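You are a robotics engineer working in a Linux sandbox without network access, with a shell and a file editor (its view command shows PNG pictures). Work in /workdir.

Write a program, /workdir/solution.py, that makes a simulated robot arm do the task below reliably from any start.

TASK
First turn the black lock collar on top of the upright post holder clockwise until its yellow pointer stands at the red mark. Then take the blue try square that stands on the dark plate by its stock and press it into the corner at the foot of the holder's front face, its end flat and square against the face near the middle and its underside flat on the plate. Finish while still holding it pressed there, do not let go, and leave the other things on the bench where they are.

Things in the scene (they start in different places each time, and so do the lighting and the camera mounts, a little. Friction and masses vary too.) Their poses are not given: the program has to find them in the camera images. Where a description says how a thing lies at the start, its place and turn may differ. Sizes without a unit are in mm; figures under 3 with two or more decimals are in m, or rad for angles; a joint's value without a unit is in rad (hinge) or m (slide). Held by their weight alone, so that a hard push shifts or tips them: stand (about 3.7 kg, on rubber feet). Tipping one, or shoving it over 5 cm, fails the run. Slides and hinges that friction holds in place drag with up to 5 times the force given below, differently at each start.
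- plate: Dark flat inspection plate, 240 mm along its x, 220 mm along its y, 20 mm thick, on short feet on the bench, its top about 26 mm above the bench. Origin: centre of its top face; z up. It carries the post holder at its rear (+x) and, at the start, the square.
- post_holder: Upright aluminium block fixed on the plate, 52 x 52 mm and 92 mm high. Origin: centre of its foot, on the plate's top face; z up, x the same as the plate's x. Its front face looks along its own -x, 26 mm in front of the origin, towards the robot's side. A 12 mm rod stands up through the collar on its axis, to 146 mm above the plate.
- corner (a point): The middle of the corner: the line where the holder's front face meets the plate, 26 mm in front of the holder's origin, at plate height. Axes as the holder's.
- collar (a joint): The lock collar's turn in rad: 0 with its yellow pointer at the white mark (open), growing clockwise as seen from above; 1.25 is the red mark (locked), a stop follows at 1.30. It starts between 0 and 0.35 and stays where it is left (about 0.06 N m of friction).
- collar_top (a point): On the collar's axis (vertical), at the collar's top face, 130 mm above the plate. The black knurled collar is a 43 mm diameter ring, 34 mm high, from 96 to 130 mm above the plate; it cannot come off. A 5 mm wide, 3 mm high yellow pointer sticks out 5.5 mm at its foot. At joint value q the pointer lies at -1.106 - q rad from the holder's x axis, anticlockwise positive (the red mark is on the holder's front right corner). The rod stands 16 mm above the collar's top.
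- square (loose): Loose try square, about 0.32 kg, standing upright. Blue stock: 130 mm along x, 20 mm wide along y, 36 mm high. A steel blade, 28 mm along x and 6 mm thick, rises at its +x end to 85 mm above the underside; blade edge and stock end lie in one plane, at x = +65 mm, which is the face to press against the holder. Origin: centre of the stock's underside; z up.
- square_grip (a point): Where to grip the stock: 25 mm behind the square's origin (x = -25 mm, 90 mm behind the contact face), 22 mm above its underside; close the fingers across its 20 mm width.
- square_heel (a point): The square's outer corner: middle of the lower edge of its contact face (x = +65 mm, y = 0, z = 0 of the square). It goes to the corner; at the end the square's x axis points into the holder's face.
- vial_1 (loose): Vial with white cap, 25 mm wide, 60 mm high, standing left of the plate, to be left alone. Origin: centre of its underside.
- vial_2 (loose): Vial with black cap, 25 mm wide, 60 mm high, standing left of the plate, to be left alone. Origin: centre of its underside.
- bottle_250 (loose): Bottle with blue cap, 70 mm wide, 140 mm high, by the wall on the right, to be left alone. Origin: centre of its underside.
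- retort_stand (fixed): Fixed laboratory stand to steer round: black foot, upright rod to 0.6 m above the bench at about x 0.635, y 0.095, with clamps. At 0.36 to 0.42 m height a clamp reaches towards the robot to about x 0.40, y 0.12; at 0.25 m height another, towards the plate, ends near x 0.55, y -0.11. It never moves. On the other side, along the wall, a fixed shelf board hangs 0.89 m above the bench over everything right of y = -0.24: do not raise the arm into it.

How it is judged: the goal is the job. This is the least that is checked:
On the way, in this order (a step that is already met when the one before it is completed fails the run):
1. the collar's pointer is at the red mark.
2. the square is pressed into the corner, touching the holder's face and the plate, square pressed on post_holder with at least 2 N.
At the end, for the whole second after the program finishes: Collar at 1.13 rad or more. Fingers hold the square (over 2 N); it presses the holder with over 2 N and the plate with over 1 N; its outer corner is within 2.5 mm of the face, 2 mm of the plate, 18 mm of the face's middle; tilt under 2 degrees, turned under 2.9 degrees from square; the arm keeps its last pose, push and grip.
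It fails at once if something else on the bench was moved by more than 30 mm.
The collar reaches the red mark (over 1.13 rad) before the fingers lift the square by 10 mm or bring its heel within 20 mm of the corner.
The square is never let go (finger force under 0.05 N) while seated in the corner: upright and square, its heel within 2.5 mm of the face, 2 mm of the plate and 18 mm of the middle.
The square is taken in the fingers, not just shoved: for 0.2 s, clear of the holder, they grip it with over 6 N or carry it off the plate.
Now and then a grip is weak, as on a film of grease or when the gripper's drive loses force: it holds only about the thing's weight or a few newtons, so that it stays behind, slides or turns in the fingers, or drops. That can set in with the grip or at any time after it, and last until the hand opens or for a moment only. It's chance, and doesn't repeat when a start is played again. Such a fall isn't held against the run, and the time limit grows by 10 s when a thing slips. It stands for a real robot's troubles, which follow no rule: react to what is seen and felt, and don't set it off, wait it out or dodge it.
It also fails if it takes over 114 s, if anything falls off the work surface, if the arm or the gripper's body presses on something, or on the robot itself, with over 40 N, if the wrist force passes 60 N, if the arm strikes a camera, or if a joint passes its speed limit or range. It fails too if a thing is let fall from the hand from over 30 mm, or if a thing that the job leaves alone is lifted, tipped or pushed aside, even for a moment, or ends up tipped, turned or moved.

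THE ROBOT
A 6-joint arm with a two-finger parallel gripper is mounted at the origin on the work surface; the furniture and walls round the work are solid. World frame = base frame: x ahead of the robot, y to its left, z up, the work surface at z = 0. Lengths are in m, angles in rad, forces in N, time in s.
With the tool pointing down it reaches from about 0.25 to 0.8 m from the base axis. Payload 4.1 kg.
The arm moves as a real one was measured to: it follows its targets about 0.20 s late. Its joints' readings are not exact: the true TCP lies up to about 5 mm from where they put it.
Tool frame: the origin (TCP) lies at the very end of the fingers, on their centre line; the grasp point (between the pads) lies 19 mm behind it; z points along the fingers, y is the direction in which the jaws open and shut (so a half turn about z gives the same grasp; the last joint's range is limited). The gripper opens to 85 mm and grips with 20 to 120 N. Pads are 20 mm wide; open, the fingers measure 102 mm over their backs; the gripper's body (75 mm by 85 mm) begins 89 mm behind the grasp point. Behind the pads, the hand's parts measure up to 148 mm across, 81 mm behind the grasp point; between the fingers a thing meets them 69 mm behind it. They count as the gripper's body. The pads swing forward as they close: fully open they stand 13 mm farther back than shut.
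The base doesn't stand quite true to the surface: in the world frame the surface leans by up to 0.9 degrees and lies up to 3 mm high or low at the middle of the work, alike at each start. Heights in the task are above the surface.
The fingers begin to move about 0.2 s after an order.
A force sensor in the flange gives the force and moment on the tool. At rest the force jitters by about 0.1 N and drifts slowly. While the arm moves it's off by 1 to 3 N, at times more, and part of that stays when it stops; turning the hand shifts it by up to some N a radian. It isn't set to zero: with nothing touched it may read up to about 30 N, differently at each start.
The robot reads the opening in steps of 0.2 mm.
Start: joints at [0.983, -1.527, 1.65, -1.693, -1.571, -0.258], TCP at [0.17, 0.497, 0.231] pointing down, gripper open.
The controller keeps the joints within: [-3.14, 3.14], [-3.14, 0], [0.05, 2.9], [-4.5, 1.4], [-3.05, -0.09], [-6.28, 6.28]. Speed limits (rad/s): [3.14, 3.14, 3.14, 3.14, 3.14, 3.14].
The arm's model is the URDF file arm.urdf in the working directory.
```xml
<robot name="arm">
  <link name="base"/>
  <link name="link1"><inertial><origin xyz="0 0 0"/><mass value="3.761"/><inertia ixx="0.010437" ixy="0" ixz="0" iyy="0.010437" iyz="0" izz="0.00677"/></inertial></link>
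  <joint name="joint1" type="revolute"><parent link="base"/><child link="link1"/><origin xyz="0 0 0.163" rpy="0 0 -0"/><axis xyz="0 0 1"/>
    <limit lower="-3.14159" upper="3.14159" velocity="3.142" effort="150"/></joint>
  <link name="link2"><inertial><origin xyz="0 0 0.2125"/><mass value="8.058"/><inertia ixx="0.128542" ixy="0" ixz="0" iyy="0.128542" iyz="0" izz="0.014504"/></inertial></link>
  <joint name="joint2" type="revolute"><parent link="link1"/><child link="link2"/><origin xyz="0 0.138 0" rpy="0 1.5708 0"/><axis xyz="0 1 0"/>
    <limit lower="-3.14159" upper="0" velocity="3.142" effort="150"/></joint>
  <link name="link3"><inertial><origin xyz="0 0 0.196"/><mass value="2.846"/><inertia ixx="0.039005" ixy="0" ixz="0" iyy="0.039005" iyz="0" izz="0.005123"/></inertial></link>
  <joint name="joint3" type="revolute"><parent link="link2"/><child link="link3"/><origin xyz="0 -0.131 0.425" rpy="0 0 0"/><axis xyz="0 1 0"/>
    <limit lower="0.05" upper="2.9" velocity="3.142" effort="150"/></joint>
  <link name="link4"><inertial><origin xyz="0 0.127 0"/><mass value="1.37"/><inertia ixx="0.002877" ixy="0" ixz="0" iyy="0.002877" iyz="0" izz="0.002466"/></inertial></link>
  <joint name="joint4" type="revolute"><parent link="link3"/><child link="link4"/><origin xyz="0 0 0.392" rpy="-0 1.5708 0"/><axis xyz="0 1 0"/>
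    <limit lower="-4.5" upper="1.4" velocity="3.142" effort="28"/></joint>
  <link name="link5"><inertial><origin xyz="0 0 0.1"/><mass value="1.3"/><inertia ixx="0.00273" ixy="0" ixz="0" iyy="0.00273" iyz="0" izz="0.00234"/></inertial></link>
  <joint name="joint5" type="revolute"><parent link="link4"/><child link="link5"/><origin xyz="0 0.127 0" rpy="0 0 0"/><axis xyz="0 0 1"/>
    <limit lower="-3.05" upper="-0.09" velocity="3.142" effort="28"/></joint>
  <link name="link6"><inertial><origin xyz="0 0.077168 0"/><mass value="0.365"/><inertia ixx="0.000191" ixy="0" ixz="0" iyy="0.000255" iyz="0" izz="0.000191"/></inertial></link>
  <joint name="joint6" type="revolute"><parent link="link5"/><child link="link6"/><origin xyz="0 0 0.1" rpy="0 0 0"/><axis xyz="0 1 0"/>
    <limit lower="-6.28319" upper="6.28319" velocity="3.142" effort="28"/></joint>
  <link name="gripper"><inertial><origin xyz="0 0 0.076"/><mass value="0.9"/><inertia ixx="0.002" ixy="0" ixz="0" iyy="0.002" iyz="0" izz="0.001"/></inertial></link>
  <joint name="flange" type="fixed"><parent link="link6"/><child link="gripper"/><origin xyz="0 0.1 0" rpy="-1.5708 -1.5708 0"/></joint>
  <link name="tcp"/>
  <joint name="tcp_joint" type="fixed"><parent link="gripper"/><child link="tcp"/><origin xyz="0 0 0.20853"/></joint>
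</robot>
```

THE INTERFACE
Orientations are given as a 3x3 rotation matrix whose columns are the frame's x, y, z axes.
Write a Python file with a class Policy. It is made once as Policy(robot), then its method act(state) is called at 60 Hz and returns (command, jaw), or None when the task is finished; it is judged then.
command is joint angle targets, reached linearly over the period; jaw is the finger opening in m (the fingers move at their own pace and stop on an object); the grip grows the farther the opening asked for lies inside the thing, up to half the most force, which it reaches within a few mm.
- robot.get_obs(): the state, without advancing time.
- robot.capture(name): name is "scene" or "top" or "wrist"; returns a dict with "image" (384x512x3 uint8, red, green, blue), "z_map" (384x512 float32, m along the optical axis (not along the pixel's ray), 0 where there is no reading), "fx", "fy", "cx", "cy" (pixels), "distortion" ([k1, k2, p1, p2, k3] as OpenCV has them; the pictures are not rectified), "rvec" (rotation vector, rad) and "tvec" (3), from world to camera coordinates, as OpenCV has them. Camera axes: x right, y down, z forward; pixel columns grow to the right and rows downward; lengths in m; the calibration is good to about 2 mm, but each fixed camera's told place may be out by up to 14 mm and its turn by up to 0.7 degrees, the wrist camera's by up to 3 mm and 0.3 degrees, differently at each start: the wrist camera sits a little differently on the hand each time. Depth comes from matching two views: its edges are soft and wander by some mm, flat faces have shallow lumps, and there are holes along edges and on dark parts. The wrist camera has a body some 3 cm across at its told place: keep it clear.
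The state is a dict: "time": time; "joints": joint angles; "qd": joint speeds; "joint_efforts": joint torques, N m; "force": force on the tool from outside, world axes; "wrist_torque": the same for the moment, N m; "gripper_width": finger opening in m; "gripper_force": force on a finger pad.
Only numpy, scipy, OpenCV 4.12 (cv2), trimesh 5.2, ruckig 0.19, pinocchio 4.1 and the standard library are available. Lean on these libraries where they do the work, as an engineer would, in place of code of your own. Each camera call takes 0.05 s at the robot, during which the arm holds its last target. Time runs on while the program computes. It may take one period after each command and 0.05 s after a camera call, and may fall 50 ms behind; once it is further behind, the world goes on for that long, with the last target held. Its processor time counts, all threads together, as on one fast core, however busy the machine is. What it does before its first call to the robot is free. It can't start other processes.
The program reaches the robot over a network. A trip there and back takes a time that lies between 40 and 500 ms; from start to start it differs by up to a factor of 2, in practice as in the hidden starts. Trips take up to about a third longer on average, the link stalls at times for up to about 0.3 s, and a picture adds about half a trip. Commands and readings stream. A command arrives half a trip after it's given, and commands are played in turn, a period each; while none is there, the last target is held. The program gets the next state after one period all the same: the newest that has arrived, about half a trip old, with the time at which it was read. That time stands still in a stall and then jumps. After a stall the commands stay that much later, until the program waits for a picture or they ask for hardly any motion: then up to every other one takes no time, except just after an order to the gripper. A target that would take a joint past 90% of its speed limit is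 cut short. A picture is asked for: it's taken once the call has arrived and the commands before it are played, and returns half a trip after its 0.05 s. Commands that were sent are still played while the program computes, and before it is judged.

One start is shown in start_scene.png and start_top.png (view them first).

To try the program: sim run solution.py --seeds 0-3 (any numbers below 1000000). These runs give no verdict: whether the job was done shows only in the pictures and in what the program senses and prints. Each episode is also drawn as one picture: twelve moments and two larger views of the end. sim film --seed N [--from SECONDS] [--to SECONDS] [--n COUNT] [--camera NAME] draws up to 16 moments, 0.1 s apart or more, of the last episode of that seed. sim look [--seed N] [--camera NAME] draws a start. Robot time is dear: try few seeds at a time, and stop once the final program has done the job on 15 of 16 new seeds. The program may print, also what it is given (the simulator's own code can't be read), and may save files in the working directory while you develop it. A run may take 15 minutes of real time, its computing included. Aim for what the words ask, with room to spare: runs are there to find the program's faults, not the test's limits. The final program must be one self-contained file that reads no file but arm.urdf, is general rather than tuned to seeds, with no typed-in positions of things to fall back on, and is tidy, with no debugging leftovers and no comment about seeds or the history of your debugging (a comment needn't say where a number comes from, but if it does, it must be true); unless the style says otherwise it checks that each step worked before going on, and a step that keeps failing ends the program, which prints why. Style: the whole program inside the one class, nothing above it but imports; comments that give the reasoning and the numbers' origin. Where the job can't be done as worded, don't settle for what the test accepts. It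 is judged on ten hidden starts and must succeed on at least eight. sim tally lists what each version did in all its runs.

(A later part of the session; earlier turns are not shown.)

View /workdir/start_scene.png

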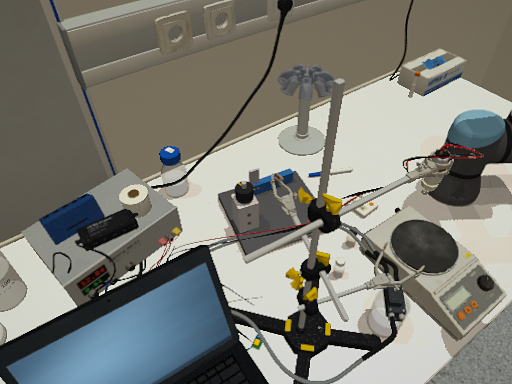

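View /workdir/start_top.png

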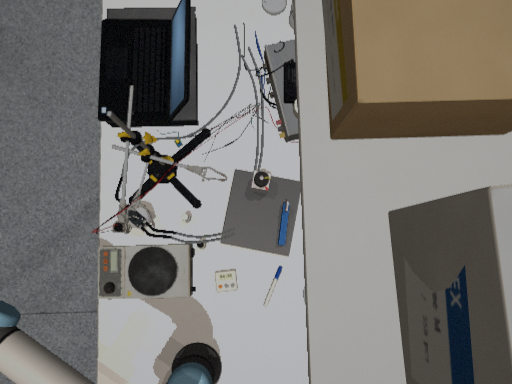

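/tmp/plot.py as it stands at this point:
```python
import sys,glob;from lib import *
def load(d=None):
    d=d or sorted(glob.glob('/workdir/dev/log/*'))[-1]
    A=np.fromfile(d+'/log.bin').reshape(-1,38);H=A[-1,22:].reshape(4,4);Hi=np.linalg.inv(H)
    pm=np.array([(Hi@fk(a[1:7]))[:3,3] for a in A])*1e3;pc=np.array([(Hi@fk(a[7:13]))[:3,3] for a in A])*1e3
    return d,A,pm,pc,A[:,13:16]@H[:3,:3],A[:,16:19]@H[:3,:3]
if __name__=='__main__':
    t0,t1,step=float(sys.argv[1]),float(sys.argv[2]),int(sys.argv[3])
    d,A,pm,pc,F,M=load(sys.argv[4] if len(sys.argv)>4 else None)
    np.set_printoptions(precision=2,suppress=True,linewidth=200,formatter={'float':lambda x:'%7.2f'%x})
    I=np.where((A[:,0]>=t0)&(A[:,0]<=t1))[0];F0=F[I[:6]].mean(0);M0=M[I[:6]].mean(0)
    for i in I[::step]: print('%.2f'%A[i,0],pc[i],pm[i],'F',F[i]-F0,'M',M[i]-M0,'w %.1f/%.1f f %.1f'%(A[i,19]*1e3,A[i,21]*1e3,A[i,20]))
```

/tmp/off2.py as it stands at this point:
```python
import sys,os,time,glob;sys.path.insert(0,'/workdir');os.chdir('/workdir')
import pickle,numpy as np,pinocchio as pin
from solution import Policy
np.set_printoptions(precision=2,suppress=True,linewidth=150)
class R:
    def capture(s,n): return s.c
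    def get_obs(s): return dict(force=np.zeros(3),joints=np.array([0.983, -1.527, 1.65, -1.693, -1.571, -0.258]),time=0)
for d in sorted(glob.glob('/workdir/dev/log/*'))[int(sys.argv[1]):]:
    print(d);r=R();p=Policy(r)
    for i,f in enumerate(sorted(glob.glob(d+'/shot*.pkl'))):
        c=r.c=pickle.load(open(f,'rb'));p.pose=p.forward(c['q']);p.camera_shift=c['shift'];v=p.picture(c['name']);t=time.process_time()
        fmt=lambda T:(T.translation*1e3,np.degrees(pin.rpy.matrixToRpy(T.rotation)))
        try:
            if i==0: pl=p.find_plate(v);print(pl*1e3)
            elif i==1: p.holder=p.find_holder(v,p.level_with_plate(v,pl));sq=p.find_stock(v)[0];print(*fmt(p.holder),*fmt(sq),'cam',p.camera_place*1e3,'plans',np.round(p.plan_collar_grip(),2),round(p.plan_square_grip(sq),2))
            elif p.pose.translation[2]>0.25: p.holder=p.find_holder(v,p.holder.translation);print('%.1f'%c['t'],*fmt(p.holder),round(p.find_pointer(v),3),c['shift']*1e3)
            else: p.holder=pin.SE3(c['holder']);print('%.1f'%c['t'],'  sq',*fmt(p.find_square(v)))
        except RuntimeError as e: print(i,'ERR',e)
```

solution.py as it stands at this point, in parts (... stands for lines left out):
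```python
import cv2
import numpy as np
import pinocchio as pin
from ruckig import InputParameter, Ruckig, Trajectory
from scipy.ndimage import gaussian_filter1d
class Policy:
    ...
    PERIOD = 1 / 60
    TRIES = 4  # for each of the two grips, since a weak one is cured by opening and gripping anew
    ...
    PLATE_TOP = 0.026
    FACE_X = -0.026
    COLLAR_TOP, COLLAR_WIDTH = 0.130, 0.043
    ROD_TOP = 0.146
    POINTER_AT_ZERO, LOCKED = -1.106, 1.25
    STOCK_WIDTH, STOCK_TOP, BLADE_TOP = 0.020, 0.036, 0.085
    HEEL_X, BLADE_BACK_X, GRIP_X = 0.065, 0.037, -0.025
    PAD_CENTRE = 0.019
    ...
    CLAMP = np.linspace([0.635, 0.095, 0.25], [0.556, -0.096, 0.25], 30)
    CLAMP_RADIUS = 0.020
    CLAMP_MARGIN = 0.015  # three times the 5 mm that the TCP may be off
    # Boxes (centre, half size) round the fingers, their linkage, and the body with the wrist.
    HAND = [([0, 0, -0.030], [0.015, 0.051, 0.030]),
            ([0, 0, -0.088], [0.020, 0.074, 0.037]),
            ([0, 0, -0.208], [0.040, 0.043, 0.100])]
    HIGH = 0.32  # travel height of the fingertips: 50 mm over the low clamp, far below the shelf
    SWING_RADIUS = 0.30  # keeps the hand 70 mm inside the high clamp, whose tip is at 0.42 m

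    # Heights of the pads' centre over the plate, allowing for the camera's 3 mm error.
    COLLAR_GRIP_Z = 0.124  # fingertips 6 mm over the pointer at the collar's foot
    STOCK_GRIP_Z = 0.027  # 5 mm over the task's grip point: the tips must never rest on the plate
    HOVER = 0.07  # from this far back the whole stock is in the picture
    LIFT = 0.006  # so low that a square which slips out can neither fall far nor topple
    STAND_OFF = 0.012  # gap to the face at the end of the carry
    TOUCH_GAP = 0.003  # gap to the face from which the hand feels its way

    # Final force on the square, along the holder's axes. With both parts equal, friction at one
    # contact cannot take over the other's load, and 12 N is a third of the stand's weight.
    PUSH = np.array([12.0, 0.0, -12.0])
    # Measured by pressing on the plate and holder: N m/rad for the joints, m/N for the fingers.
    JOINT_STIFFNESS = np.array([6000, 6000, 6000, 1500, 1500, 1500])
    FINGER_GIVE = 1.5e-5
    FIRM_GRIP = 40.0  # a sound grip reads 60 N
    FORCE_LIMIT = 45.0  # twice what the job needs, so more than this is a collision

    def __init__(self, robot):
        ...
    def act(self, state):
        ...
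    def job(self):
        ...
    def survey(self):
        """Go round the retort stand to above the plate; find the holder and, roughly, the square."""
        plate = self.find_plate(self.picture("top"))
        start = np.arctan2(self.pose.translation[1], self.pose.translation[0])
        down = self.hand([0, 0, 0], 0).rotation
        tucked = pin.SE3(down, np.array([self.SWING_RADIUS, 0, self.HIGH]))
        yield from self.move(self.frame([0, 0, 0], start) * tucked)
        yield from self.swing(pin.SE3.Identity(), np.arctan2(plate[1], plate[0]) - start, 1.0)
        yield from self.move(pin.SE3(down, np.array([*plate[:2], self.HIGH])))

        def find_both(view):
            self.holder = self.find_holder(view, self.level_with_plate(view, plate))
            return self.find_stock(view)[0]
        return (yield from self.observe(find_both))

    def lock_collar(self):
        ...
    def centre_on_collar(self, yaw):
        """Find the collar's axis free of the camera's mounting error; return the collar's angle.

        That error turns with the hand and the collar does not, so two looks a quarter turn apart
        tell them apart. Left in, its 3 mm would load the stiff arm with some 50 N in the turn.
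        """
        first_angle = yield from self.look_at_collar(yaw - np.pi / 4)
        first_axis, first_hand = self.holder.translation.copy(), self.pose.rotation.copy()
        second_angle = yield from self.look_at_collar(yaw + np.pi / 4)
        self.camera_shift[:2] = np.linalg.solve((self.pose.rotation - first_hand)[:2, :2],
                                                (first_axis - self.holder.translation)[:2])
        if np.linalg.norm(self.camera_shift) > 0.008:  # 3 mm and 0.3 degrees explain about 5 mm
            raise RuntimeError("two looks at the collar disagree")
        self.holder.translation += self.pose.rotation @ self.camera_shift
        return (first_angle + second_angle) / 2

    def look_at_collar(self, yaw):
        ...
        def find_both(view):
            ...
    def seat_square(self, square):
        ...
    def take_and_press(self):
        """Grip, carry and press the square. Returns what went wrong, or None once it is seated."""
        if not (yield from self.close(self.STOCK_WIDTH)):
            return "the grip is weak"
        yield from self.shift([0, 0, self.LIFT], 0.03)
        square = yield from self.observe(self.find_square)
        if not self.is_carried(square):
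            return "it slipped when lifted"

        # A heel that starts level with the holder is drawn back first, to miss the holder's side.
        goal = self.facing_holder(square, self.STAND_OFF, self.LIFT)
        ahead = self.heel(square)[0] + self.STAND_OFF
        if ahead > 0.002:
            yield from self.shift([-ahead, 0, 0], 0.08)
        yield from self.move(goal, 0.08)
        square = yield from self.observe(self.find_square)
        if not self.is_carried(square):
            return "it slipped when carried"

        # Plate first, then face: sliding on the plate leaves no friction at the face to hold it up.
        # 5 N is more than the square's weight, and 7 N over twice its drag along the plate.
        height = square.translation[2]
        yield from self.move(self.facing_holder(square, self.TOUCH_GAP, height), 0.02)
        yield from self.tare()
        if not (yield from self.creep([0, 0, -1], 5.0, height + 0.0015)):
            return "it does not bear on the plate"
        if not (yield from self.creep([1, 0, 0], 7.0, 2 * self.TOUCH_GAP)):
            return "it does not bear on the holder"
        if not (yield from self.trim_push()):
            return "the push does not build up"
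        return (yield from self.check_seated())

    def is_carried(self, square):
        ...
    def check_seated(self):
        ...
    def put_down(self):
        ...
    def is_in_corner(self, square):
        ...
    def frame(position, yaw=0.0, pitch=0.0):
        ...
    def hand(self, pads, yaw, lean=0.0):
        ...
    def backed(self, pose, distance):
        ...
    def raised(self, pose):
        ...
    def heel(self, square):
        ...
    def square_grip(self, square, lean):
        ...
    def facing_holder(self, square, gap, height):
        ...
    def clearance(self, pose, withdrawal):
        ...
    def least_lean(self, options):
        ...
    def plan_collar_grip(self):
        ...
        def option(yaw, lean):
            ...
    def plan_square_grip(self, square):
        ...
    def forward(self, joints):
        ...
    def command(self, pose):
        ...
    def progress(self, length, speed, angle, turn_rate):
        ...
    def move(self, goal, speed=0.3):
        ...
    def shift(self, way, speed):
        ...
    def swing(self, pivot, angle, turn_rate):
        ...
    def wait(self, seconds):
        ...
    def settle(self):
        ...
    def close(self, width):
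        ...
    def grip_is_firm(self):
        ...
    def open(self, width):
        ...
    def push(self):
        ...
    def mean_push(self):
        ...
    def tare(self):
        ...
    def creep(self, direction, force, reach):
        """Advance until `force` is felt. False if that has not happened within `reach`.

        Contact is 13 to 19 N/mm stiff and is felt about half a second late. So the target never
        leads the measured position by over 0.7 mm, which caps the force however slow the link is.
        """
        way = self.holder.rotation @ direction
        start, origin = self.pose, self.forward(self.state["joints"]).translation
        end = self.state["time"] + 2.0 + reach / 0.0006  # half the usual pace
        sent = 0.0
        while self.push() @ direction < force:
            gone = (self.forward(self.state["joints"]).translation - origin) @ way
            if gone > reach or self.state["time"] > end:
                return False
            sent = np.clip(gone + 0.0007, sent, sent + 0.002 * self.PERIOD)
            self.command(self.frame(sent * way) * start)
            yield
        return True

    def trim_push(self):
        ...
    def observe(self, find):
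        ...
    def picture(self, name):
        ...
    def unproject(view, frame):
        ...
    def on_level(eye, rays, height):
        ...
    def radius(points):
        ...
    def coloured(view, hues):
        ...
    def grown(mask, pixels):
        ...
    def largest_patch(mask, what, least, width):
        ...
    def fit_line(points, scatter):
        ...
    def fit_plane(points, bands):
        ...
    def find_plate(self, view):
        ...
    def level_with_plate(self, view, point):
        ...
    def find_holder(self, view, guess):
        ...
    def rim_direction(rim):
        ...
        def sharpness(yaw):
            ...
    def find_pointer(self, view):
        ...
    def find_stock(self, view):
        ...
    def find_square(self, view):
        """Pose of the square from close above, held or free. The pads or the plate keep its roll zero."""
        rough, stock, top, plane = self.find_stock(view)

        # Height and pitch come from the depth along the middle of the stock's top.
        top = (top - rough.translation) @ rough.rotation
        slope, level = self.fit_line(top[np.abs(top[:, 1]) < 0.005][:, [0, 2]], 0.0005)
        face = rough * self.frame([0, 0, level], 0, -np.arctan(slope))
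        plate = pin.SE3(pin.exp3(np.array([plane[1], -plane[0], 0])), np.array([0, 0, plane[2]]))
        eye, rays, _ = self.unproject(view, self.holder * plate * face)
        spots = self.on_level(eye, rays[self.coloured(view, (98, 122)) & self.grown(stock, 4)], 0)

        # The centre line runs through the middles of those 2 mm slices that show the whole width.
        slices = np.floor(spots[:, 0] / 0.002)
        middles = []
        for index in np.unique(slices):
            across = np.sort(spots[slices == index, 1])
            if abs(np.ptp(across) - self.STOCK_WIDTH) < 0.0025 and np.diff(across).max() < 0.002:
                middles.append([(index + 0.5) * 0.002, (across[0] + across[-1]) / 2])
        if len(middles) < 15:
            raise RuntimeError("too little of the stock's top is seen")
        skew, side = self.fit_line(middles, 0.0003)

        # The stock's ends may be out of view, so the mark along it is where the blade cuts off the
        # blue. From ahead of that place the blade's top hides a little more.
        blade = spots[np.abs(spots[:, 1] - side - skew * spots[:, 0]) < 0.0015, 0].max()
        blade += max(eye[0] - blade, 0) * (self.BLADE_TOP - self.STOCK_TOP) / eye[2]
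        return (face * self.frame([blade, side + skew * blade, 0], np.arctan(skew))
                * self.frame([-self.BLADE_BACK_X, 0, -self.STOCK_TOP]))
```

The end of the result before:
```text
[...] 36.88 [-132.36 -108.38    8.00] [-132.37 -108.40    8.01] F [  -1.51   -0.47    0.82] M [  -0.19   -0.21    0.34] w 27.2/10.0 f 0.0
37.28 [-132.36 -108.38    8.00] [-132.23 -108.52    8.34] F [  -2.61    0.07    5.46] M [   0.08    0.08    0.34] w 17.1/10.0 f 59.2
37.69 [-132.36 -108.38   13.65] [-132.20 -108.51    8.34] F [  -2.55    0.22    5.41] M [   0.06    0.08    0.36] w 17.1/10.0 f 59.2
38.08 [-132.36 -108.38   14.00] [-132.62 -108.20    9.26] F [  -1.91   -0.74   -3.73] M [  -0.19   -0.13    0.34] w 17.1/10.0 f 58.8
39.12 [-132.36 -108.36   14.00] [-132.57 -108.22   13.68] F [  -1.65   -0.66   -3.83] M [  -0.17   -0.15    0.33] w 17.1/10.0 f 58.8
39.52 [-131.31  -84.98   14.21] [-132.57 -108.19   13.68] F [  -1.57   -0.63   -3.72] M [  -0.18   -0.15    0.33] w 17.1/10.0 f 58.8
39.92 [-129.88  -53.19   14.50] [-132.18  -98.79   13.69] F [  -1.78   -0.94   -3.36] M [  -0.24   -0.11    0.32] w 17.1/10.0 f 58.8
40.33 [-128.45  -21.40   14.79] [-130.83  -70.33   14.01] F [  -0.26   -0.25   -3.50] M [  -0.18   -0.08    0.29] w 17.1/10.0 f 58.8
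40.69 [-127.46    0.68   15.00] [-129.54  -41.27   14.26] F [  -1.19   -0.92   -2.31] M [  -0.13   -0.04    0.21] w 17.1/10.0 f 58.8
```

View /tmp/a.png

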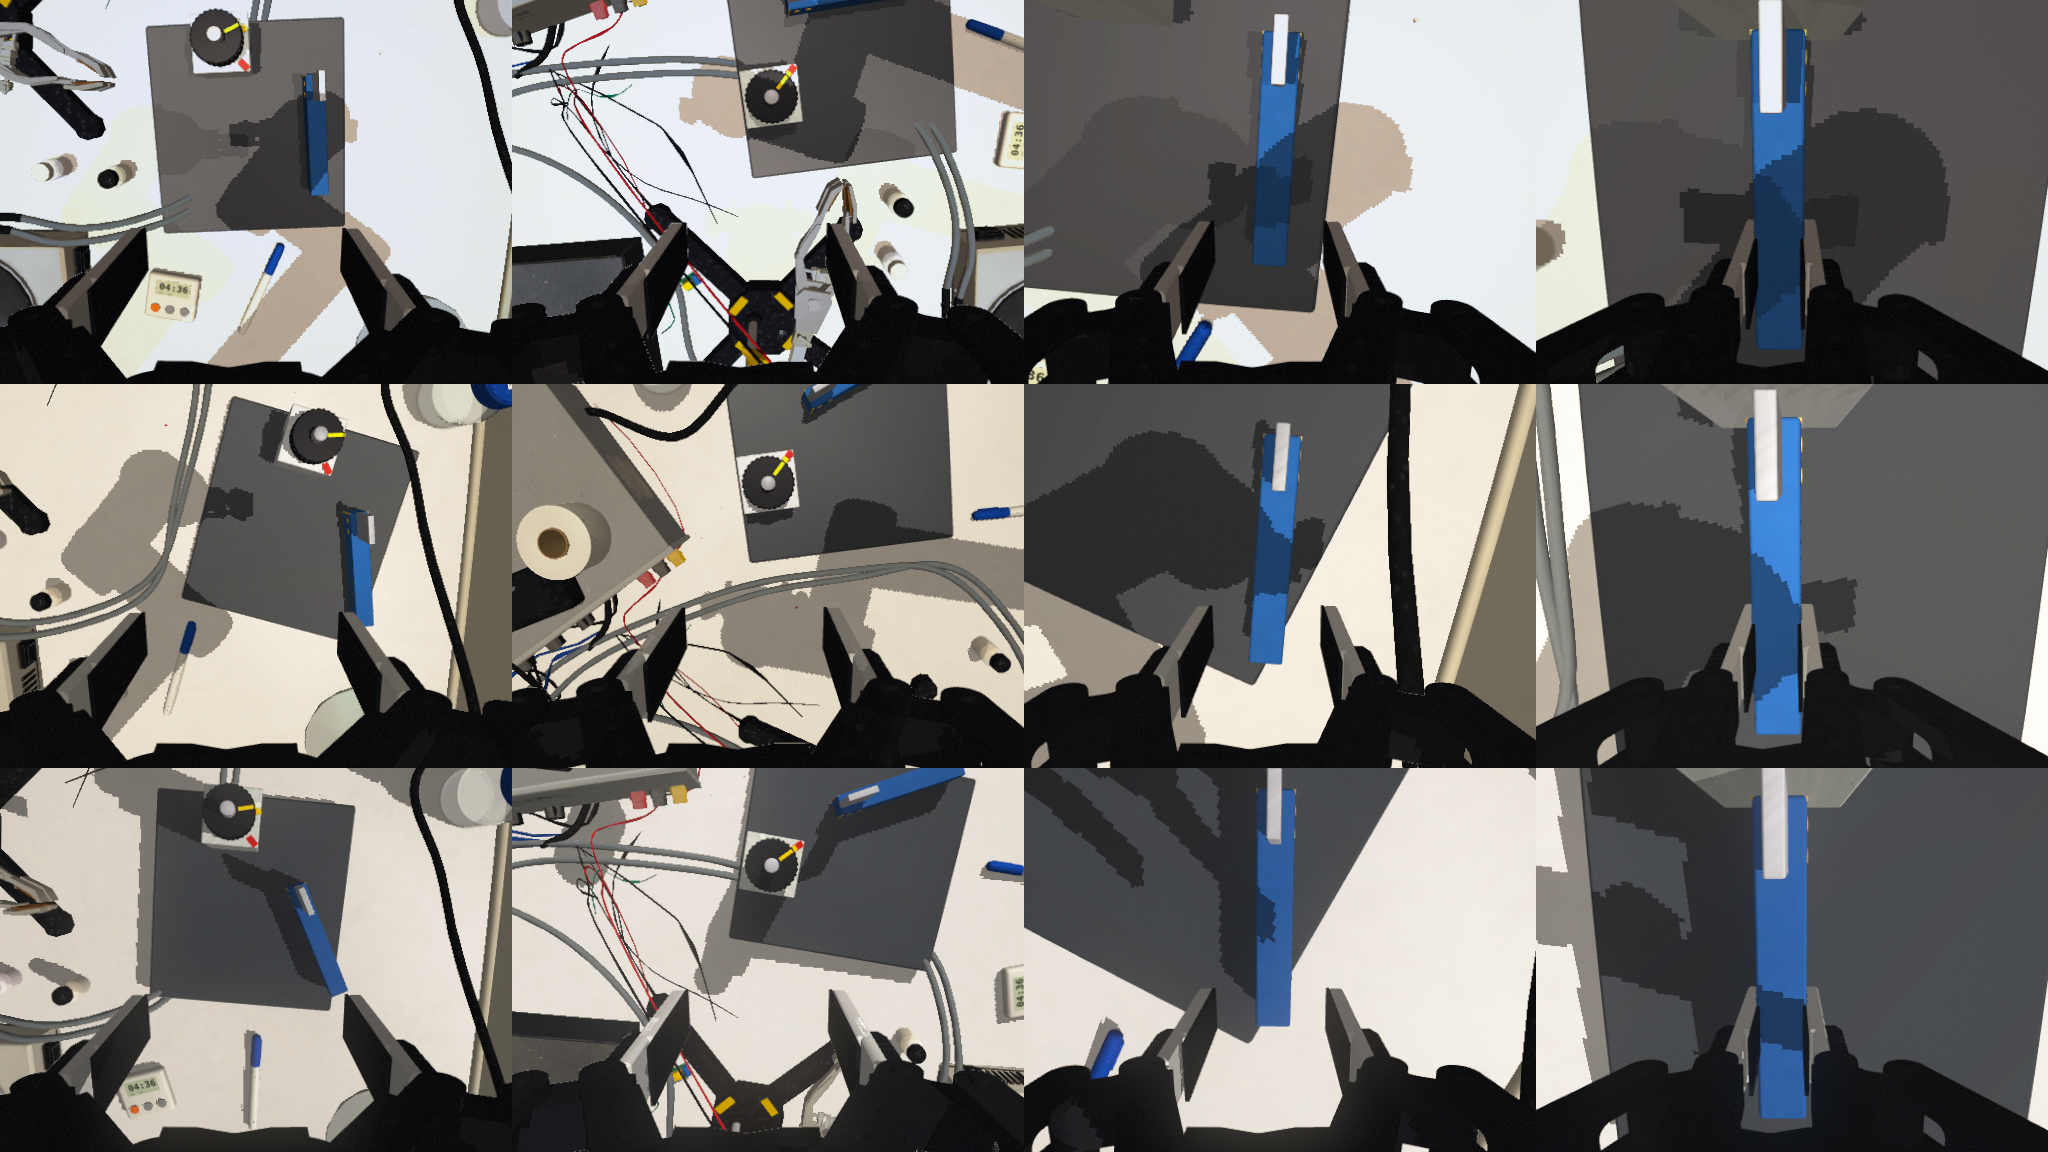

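```bash
cd /workdir && python - <<'E'
s=open('solution.py').read()
def rep(a,b):
    global s
    assert s.count(a)==1,a
    s=s.replace(a,b)
rep('''        yield from self.move(pin.SE3(down, np.array([*plate[:2], self.HIGH])))
''','''        # The camera looks back towards the fingers, so going 20 mm farther keeps the collar in view.
        yield from self.move(pin.SE3(down, np.array([plate[0] + 0.02, plate[1], self.HIGH])))
''')
rep("7.0, 2 * self.TOUCH_GAP)","7.0, self.TOUCH_GAP + 0.004)")
a=s.index("        # The stock's ends may be out of view")
s=s[:a]+'''        # Along the stock, the front end and the place where the blade cuts off the blue confirm each
        # other. If they do not, the front is hidden or out of the picture, and the rear end serves.
        along, across = spots[:, 0], np.abs(spots[:, 1] - side - skew * spots[:, 0])
        blade = along[across < 0.0015].max()
        blade += max(eye[0] - blade, 0) * (self.BLADE_TOP - self.STOCK_TOP) / eye[2]  # its top's parallax
        middle = blade - self.BLADE_BACK_X
        if abs(along.max() - self.HEEL_X - middle) > 0.003:
            middle = along.min() + self.HEEL_X
        return face * self.frame([middle, side + skew * middle, -self.STOCK_TOP], np.arctan(skew))
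'''
open('solution.py','w').write(s)
E
sed 's/        if abs(along.max() - self.HEEL_X - middle) > 0.003:/        print("      front,rear vs blade",round(1e3*(along.max()-.065-middle),1),round(1e3*(along.min()+.065-middle),1),len(middles))\n&/' solution.py > /tmp/solution.py; sed "s#sys.path.insert(0,'/workdir')#sys.path.insert(0,'/tmp')#" /tmp/off2.py > /tmp/off3.py; OMP_NUM_THREADS=1 python /tmp/off3.py 0 | grep -E "sq|front"
cat > dev/inject.py <<'E'
import sys, json
sys.path.insert(0, '/workdir/dev')
import numpy as np, rec
PLAN=json.load(open('/workdir/dev/plan.json'))   # per grip: [trigger, delay s, spoof, inside mm, duration s] or null
class Policy(rec.Policy):
    def __init__(s, robot):
        s.k=-1; s.fault=None; s.at=None; s.w=None; super().__init__(robot)
    def trig(s,name):
        if s.fault and s.at is None and s.fault[0]==name:
            s.at=s.state['time']+s.fault[1]; print(f'  [inject {s.fault} at {s.at:.1f}]')
    def close(s,width):
        s.k+=1; s.fault=PLAN[s.k] if s.k<len(PLAN) else None; s.at=None; s.w=width; s.trig('close')
        r=yield from super().close(width); s.trig('closed'); return r
    def creep(s,d,f,r):
        s.trig('down' if d[2] else 'forward'); return (yield from super().creep(d,f,r))
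    def trim_push(s):
        s.trig('trim'); return (yield from super().trim_push())
    def check_seated(s):
        s.trig('check'); return (yield from super().check_seated())
    def open(s,w):
        print(f"  [open at {s.state['time']:.1f}]"); s.fault=None; s.at=None; yield from super().open(w)
    def weak(s,t): return s.fault and s.at is not None and s.at<=t<s.at+s.fault[4]
    def grip_is_firm(s):
        if s.fault and s.at is not None and s.fault[2]: return s.state['gripper_width']<s.w+0.0008
        return super().grip_is_firm()
    def act(s, st):
        r=super().act(st)
        if r is not None and s.weak(st['time']): r=(r[0],max(r[1],s.w-s.fault[3]*1e-3))
        return r
E
echo '[["closed",0.8,true,0.0,99],null,["close",0,true,0.1,99],["forward",0.5,true,0.1,99]]' > dev/plan.json
sim run dev/inject.py --seeds 9;  OMP_NUM_THREADS=1 python /tmp/off3.py -1
```

```text
      front,rear vs blade -0.8 -0.2 52
30.4   sq [-119.24  -92.19   -0.  ] [-0.   -0.09  3.27]
      front,rear vs blade -0.8 0.3 49
35.4   sq [-119.44  -92.69   -0.08] [-0.   -0.04  3.38]
      front,rear vs blade -0.8 0.3 45
37.1   sq [-119.88  -92.34    6.95] [0.   0.2  3.35]
      front,rear vs blade -0.8 0.3 45
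40.4   sq [-103.08   -0.06    8.72] [0.  0.  0.1]
      front,rear vs blade -1.1 0.2 48
57.0   sq [-90.29  -0.55  -0.05] [-0.   -0.1   0.14]
      front,rear vs blade -0.4 0.3 51
31.2   sq [-91.65 -93.15   0.04] [-0.   -0.31  1.68]
      front,rear vs blade -0.5 -0.2 43
36.2   sq [-91.72 -92.27   5.06] [0.01 0.16 1.27]
      front,rear vs blade -0.6 -0.2 42
39.2   sq [-103.08   -0.1     6.68] [-0.   -0.06 -0.05]
      front,rear vs blade -0.5 -0.0 40
52.6   sq [-90.46  -0.28  -0.04] [-0.   -0.04  0.12]
      front,rear vs blade -0.6 0.4 50
33.1   sq [-109.14  -99.13    0.01] [-0.   -0.46 21.72]
      front,rear vs blade -0.6 0.3 44
38.5   sq [-109.49  -99.91    4.94] [ 0.01  0.14 21.92]
      front,rear vs blade -0.7 0.3 44
41.7   sq [-103.14   -0.15    6.54] [-0.01 -0.1   0.01]
      front,rear vs blade -0.8 -0.1 45
57.0   sq [-89.94  -0.33  -0.17] [-0.01 -0.16  0.06]
      front,rear vs blade -0.5 1.0 52
31.3   sq [-114.51  -99.73    0.04] [-0.   -0.22 27.86]
      front,rear vs blade -0.3 0.7 44
36.8   sq [-114.46 -100.07    5.26] [ 0.01  0.13 27.91]
      front,rear vs blade -0.5 0.4 50
40.0   sq [-103.17   -0.12    6.87] [-0.   -0.05  0.13]
      front,rear vs blade -0.3 0.3 50
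54.8   sq [-89.85  -0.3   -0.01] [-0.   -0.07 -0.02]
seed 9: ran (100.12 s, 0.46 s of it while the program computed)
  peaks (forces smoothed over 0.04 s; joint_speed as a share of its limit): {'wrist_N': 16.82, 'joint_speed': 0.43}
  printed:
    /workdir/dev/log/1799218158088149374
      [inject ['closed', 0.8, True, 0.0, 99] at 19.7]
      [open at 22.4]
    The collar has only reached 0.36 rad.
      [open at 34.8]
    The collar is locked at 1.26 rad.
      [inject ['close', 0, True, 0.1, 99] at 45.2]
    Putting the square down again: it slipped when lifted.
      [open at 49.3]
      [inject ['forward', 0.5, True, 0.1, 99] at 66.4]
    Putting the square down again: it does not bear on the holder.
      [open at 78.2]
    The square is seated: heel [-1.  -0.3  0.4] mm from the corner, tilt -0.1 and turn 0.1 degrees, 11.5 N on the holder and 12.6 N on the plate.
seed 9 drawn, picture: /workdir/pics/film_7_9.png
1 run
/workdir/dev/log/1799218158088149374
[ 497.92 -254.15   24.97]
[ 586.09 -298.92   18.02] [-0.21  0.37  2.27] [-107.8   -83.87    0.  ] [ 0.   -0.   28.77] cam [  64.34    6.34 -187.39] plans [-1.5  0. ] 0.0
10.1 [ 582.64 -295.04   18.26] [-0.28  0.83  2.38] 0.008 [0. 0. 0.]
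13.3 [ 583.82 -298.36   18.03] [-0.23  0.5   2.33] 0.027 [0. 0. 0.]
25.7 [ 584.91 -295.98   18.17] [-0.27  0.78  2.32] 0.358 [-0.57 -2.42  0.  ]
38.3 [ 584.97 -296.03   18.13] [-0.34  0.77  2.32] 1.26 [-0.57 -2.42  0.  ]
      front,rear vs blade -0.0 0.2 51
43.6   sq [-100.62  -82.56    0.26] [ 0.   -0.33 25.08]
      front,rear vs blade -0.4 -0.2 39
48.3   sq [-102.32  -83.16    3.85] [ 0.1   3.21 25.08]
      front,rear vs blade -0.6 -0.1 39
48.9   sq [-102.27  -83.17    3.88] [ 0.04  3.18 25.09]
      front,rear vs blade -0.3 -0.1 51
51.5   sq [-101.19  -82.73    0.17] [-0.   -0.2  25.13]
      front,rear vs blade -0.1 -0.5 45
56.4   sq [-101.68  -82.8     5.37] [ 0.    0.03 25.02]
      front,rear vs blade -0.1 -0.0 42
59.3   sq [-103.32    0.02    6.3 ] [-0.   -0.11  0.09]
      front,rear vs blade -0.2 -0.2 35
76.1   sq [-91.95  -0.31   0.19] [-0.   -0.13 -0.04]
      front,rear vs blade -0.3 -0.5 37
77.7   sq [-104.03   -0.01    1.58] [0.05 1.08 0.06]
      front,rear vs blade 0.1 0.1 50
80.3   sq [-103.5     0.05    0.26] [-0.   -0.2  -0.03]
      front,rear vs blade -0.4 0.0 43
85.2   sq [-104.      0.23    5.46] [ 0.    0.04 -0.02]
      front,rear vs blade -0.4 -0.1 44
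86.4   sq [-102.98    0.01    6.04] [ 0.    0.01 -0.06]
      front,rear vs blade -0.2 0.3 43
98.0   sq [-91.96  -0.43   0.21] [-0.   -0.14  0.08]
```

```bash
cd /tmp; python plot.py 60.5 79.5 24; cd /workdir; sim film --seed 9 --from 42 --to 100 --n 16 --camera wrist
```

```text
60.53 [-118.20   -0.18   14.66] [-122.34   -0.06   14.44] F [  -0.07   -0.37   -0.26] M [   0.00    0.01    0.00] w 17.1/10.0 f 58.8
60.91 [-118.20   -0.18   14.66] [-118.50   -0.02   14.44] F [  -0.18   -0.25   -0.14] M [   0.01   -0.01    0.03] w 17.1/10.0 f 58.8
61.33 [-118.20   -0.18   14.23] [-118.35   -0.01   14.42] F [  -0.22   -0.32   -0.24] M [  -0.00   -0.00    0.02] w 17.1/10.0 f 58.8
61.73 [-118.20   -0.18   13.67] [-118.34   -0.02   14.08] F [   0.08   -0.56   -0.13] M [   0.01   -0.01    0.01] w 17.1/10.0 f 58.8
62.12 [-118.20   -0.18   13.08] [-118.32   -0.03   13.54] F [   0.37   -0.35   -0.04] M [  -0.01    0.01    0.02] w 17.1/10.0 f 58.8
62.52 [-118.20   -0.18   12.46] [-118.37   -0.03   12.91] F [   0.44   -0.36    0.03] M [  -0.00    0.00    0.02] w 17.1/10.0 f 58.8
62.92 [-118.20   -0.18   11.88] [-118.33   -0.02   12.34] F [   0.38   -0.13   -0.01] M [  -0.01    0.00    0.01] w 17.1/10.0 f 58.8
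63.32 [-118.20   -0.18   11.31] [-118.34   -0.01   11.77] F [   0.61   -0.29    0.01] M [   0.01    0.02    0.02] w 17.1/10.0 f 58.8
63.72 [-118.20   -0.18   10.71] [-118.35   -0.02   11.17] F [   0.40   -0.41    0.26] M [  -0.01    0.02    0.01] w 17.1/10.0 f 58.8
64.12 [-118.20   -0.18   10.14] [-118.35   -0.05   10.60] F [   0.29   -0.67   -0.01] M [   0.00    0.01    0.02] w 17.1/10.0 f 58.8
64.53 [-118.20   -0.18    9.53] [-118.36   -0.05    9.97] F [   0.48   -0.41   -0.13] M [   0.00    0.01   -0.00] w 17.1/10.0 f 58.8
64.92 [-118.20   -0.18    8.94] [-118.35   -0.04    9.40] F [   0.67   -0.36    0.45] M [   0.01    0.00    0.01] w 17.1/10.0 f 58.8
65.33 [-118.20   -0.18    8.34] [-118.34   -0.04    8.80] F [   0.66   -0.53    0.19] M [   0.01   -0.00    0.02] w 17.1/10.0 f 58.8
65.73 [-118.20   -0.18    7.84] [-118.27   -0.11    8.30] F [   0.08    0.14    2.74] M [   0.14    0.08    0.01] w 17.1/10.0 f 59.0
66.03 [-117.66   -0.18    7.80] [-118.13   -0.24    8.22] F [  -0.56    0.67    7.30] M [   0.37    0.30    0.04] w 17.1/10.0 f 59.6
66.53 [-117.04   -0.18    7.80] [-117.68   -0.43    8.22] F [  -1.03    0.16    8.85] M [   0.20    0.51    0.02] w 17.1/10.0 f 59.7
66.93 [-116.45   -0.18    7.80] [-117.13   -0.25    7.89] F [  -0.41   -0.53    4.37] M [   0.04    0.25    0.01] w 19.8/10.0 f 2.2
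67.33 [-115.85   -0.18    7.80] [-116.54   -0.27    7.91] F [  -0.47   -0.22    4.58] M [   0.03    0.25    0.01] w 19.8/10.0 f 2.2
67.72 [-115.50   -0.18    7.80] [-116.18   -0.27    7.83] F [  -3.02   -0.33    4.25] M [   0.02    0.93   -0.02] w 19.8/10.0 f 2.2
68.12 [-115.22   -0.18    7.80] [-115.90   -0.26    7.74] F [  -3.19   -0.70    3.29] M [  -0.06    0.98   -0.02] w 19.8/10.0 f 2.1
68.53 [-114.96   -0.18    7.80] [-115.64   -0.25    7.70] F [  -3.00   -0.85    2.87] M [  -0.12    0.99   -0.03] w 19.8/10.0 f 2.0
68.92 [-114.71   -0.18    7.80] [-115.39   -0.26    7.69] F [  -3.26   -0.87    2.76] M [  -0.15    0.98   -0.02] w 19.8/10.0 f 2.0
69.33 [-114.47   -0.18    7.80] [-115.15   -0.26    7.69] F [  -3.26   -0.95    2.22] M [  -0.12    0.98   -0.02] w 19.8/10.0 f 2.0
69.72 [-114.22   -0.18    7.80] [-114.90   -0.26    7.68] F [  -3.29   -0.71    2.36] M [  -0.15    0.97   -0.03] w 19.8/10.0 f 2.0
70.04 [-114.02   -0.18    7.80] [-114.70   -0.22    7.65] F [  -3.33   -1.05    2.34] M [  -0.13    0.98   -0.03] w 19.8/10.0 f 2.0
70.52 [-113.77   -0.18    7.80] [-114.47   -0.25    7.64] F [  -3.27   -1.17    2.03] M [  -0.14    0.99   -0.01] w 19.8/10.0 f 2.0
70.92 [-113.52   -0.18    7.80] [-114.18   -0.26    7.67] F [  -3.30   -0.90    2.02] M [  -0.15    0.99   -0.01] w 19.8/10.0 f 2.0
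71.33 [-113.30   -0.18    7.80] [-113.99   -0.27    7.64] F [  -3.35   -1.06    2.40] M [  -0.15    1.00   -0.03] w 19.8/10.0 f 2.0
71.73 [-113.04   -0.18    7.80] [-113.72   -0.28    7.69] F [  -3.49   -0.85    2.27] M [  -0.16    0.98   -0.00] w 19.8/10.0 f 2.0
72.12 [-112.80   -0.18    7.80] [-113.48   -0.29    7.68] F [  -3.94   -1.00    2.34] M [  -0.14    0.98   -0.02] w 19.8/10.0 f 2.0
72.53 [-112.56   -0.18    7.80] [-113.24   -0.27    7.66] F [  -3.52   -0.98    2.06] M [  -0.15    0.98   -0.02] w 19.8/10.0 f 2.0
72.92 [-112.30   -0.18    7.80] [-113.00   -0.26    7.66] F [  -3.70   -0.99    2.16] M [  -0.14    0.97   -0.01] w 19.8/10.0 f 2.0
73.33 [-112.07   -0.18    7.80] [-112.76   -0.24    7.65] F [  -3.70   -1.17    2.10] M [  -0.15    0.99   -0.02] w 19.8/10.0 f 2.0
73.73 [-111.83   -0.18    7.80] [-112.53   -0.26    7.64] F [  -3.60   -0.94    2.11] M [  -0.15    0.99   -0.03] w 19.8/10.0 f 2.0
74.12 [-111.58   -0.18    7.80] [-112.29   -0.26    7.65] F [  -3.56   -1.13    2.08] M [  -0.14    0.98    0.00] w 19.8/10.0 f 2.0
74.53 [-111.34   -0.18    7.80] [-112.02   -0.23    7.64] F [  -3.43   -1.26    1.97] M [  -0.16    0.98   -0.02] w 19.8/10.0 f 2.0
74.92 [-111.11   -0.18    7.80] [-111.79   -0.30    7.69] F [  -3.44   -1.30    2.22] M [  -0.16    0.99   -0.02] w 19.8/10.0 f 2.0
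75.33 [-110.87   -0.18    7.80] [-111.55   -0.26    7.67] F [  -3.52   -1.01    2.27] M [  -0.17    0.99   -0.01] w 19.8/10.0 f 2.0
75.73 [-110.64   -0.18    7.80] [-111.32   -0.28    7.64] F [  -3.76   -1.16    2.29] M [  -0.16    0.98   -0.01] w 19.8/10.0 f 2.0
76.56 [-110.71   -0.18    7.83] [-110.93   -0.27    7.67] F [  -3.77   -1.14    2.34] M [  -0.15    1.04   -0.01] w 19.8/10.0 f 2.0
76.95 [-121.50   -0.18    9.63] [-111.07   -0.26    7.69] F [  -0.43   -0.68    0.38] M [  -0.06    0.06   -0.00] w 19.8/10.0 f 1.7
77.36 [-122.51   -0.18    9.80] [-119.77   -0.10    9.18] F [   0.63   -0.21    0.38] M [  -0.01   -0.04    0.01] w 19.8/10.0 f 1.7
78.19 [-122.51   -0.18    9.80] [-122.61   -0.06    9.62] F [   1.02   -0.15    0.25] M [  -0.00   -0.07    0.00] w 19.8/50.0 f 1.7
78.58 [-122.51   -0.18    9.80] [-122.61   -0.05    9.63] F [   1.07   -0.11    0.07] M [  -0.01   -0.07   -0.00] w 19.8/50.0 f 1.7
79.00 [-122.50   -0.18   16.53] [-122.53   -0.18    9.79] F [   0.89   -0.25    2.05] M [   0.01   -0.06    0.00] w 50.0/50.0 f 0.0
79.38 [-122.42   -0.18   73.07] [-122.60   -0.06   14.27] F [   0.60    0.03    1.75] M [  -0.02   -0.06   -0.01] w 50.0/50.0 f 0.0
picture: /workdir/pics/part_0_9.png
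```

View /workdir/pics/part_0_9.png

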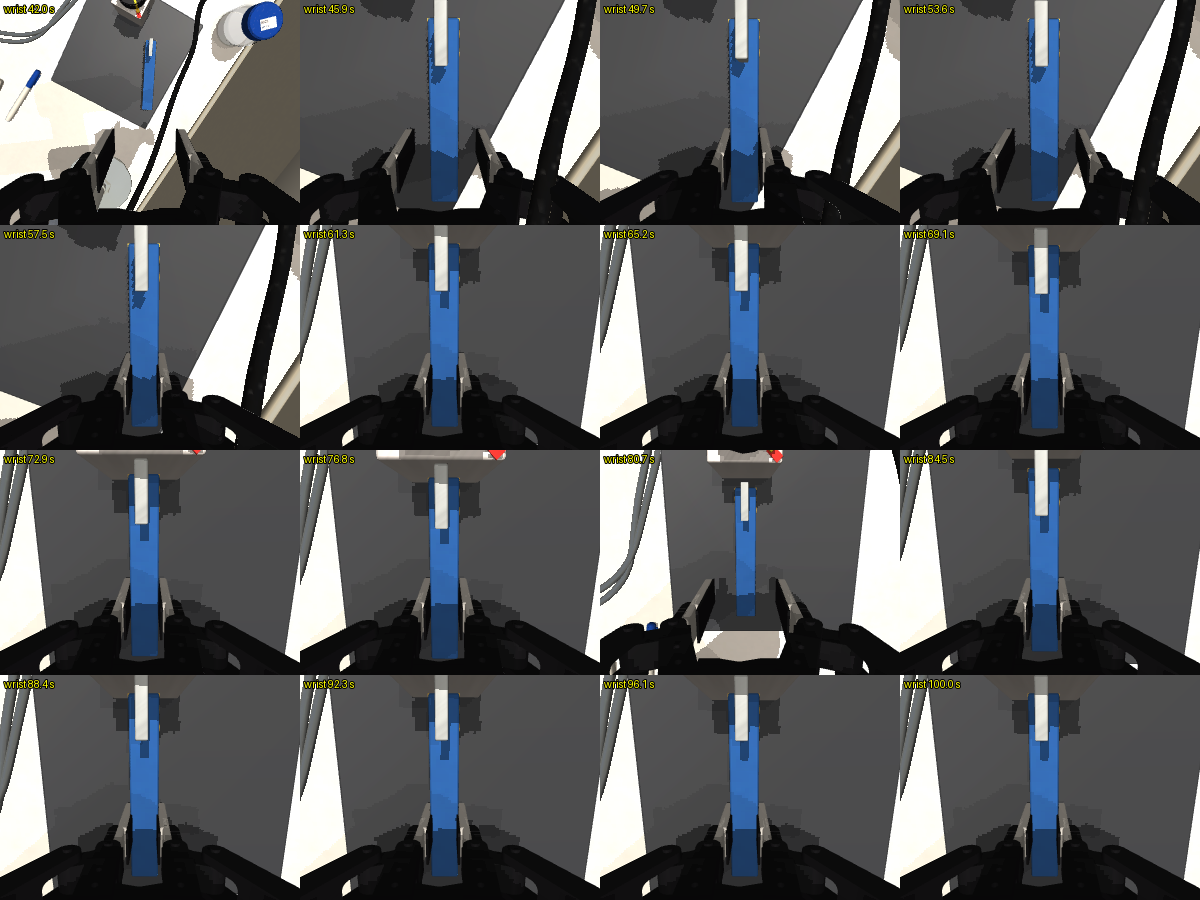

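```bash
cd /workdir && python - <<'E'
s=open('solution.py').read()
def rep(a,b):
    global s
    assert s.count(a)==1,a
    s=s.replace(a,b)
rep('''            if gone > reach or self.state["time"] > end:''','''            if gone > reach or self.state["time"] > end or not self.grip_is_firm():''')
rep('''"""Advance until `force` is felt. False if that has not happened within `reach`.''','''"""Advance until `force` is felt. False if it is not within `reach`, or the grip gives way.''')
rep("# keeps the hand 70 mm inside the high clamp, whose tip is at 0.42 m","# passes 70 mm inside the high clamp, whose tip is 0.42 m from the base")
rep("Left in, its 3 mm would load the stiff arm with some 50 N in the turn.","Left in, its 3 mm would make the stiff arm shove the stand in the turn.")
rep("# Measured by pressing on the plate and holder: N m/rad for the joints, m/N for the fingers.","# Rounded from deflections measured while pressing: N m/rad for the joints, m/N for the fingers.")
rep('''        blade = along[across < 0.0015].max()
''','''        rear, blade = along[across < 0.0015].min(), along[across < 0.0015].max()
        if rear - along.min() > 0.02:
            raise RuntimeError("the square stands with its blade away from the holder")
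''')
rep("middle = along.min() + self.HEEL_X","middle = rear + self.HEEL_X")
open('solution.py','w').write(s)
E
echo '[null,["trim",0.2,true,-0.08,99],["closed",2.9,true,0.0,0.5]]' > dev/plan.json
sim run dev/inject.py --seeds 14;  OMP_NUM_THREADS=1 python /tmp/off2.py -1
```

```text
seed 14: ran (97.56 s, 0.48 s of it while the program computed)
  peaks (forces smoothed over 0.04 s; joint_speed as a share of its limit): {'wrist_N': 21.41, 'joint_speed': 0.44}
  printed:
    /workdir/dev/log/1799218383062303142
      [open at 23.2]
    The collar is locked at 1.28 rad.
      [inject ['trim', 0.2, True, -0.08, 99] at 50.6]
    Putting the square down again: the push does not build up.
      [open at 61.8]
      [inject ['closed', 2.9, True, 0.0, 0.5] at 71.3]
    Putting the square down again: it slipped when lifted.
      [open at 70.8]
    The square is seated: heel [ 0.1 -0.4  0.3] mm from the corner, tilt -0.1 and turn 0.1 degrees, 11.8 N on the holder and 12.8 N on the plate.
seed 14 drawn, picture: /workdir/pics/film_8_14.png
1 run
/workdir/dev/log/1799218383062303142
[ 479.39 -200.77   21.25]
[ 576.78 -197.33   17.31] [-0.03  0.54  4.73] [-111.99  -90.35    0.  ] [ 0.   -0.   20.74] cam [  64.35    6.34 -187.39] plans [-1.5  0. ] 0.0
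10.3 [ 577.86 -194.27   17.4 ] [-0.21  0.63  4.67] 0.157 [0. 0. 0.]
13.7 [ 575.73 -196.11   17.13] [-0.04  0.52  4.62] 0.167 [0. 0. 0.]
26.8 [ 577.68 -196.58   17.29] [-0.23  0.6   4.62] 1.28 [ 1.69 -1.06  0.  ]
32.1   sq [-103.07  -90.12    0.23] [ 0.   -0.24 16.45]
37.4   sq [-103.5   -90.61    5.47] [ 0.    0.04 16.16]
40.4   sq [-103.04   -0.2     6.37] [-0.   -0.12  0.34]
56.8   sq [-91.16   0.3    0.21] [-0.01 -0.1  -0.43]
58.7   sq [-93.24   0.55   0.17] [-0.01 -0.12  0.02]
61.2   sq [-93.25 -29.16   0.14] [-0.   -0.07  0.63]
64.2   sq [-92.9  -28.67   0.12] [-0.01 -0.11  0.22]
69.5   sq [-93.98 -29.09   3.13] [ 0.1   2.05 -0.09]
70.2   sq [-94.03 -29.11   3.14] [ 0.1   2.08 -0.03]
73.3   sq [-93.13 -29.02   0.24] [-0.   -0.23 -0.01]
78.7   sq [-93.9  -29.52   5.47] [0.   0.05 0.04]
81.1   sq [-103.08   -0.04    6.08] [0.   0.03 0.02]
95.2   sq [-90.93  -0.44   0.15] [-0.01 -0.13  0.05]
```

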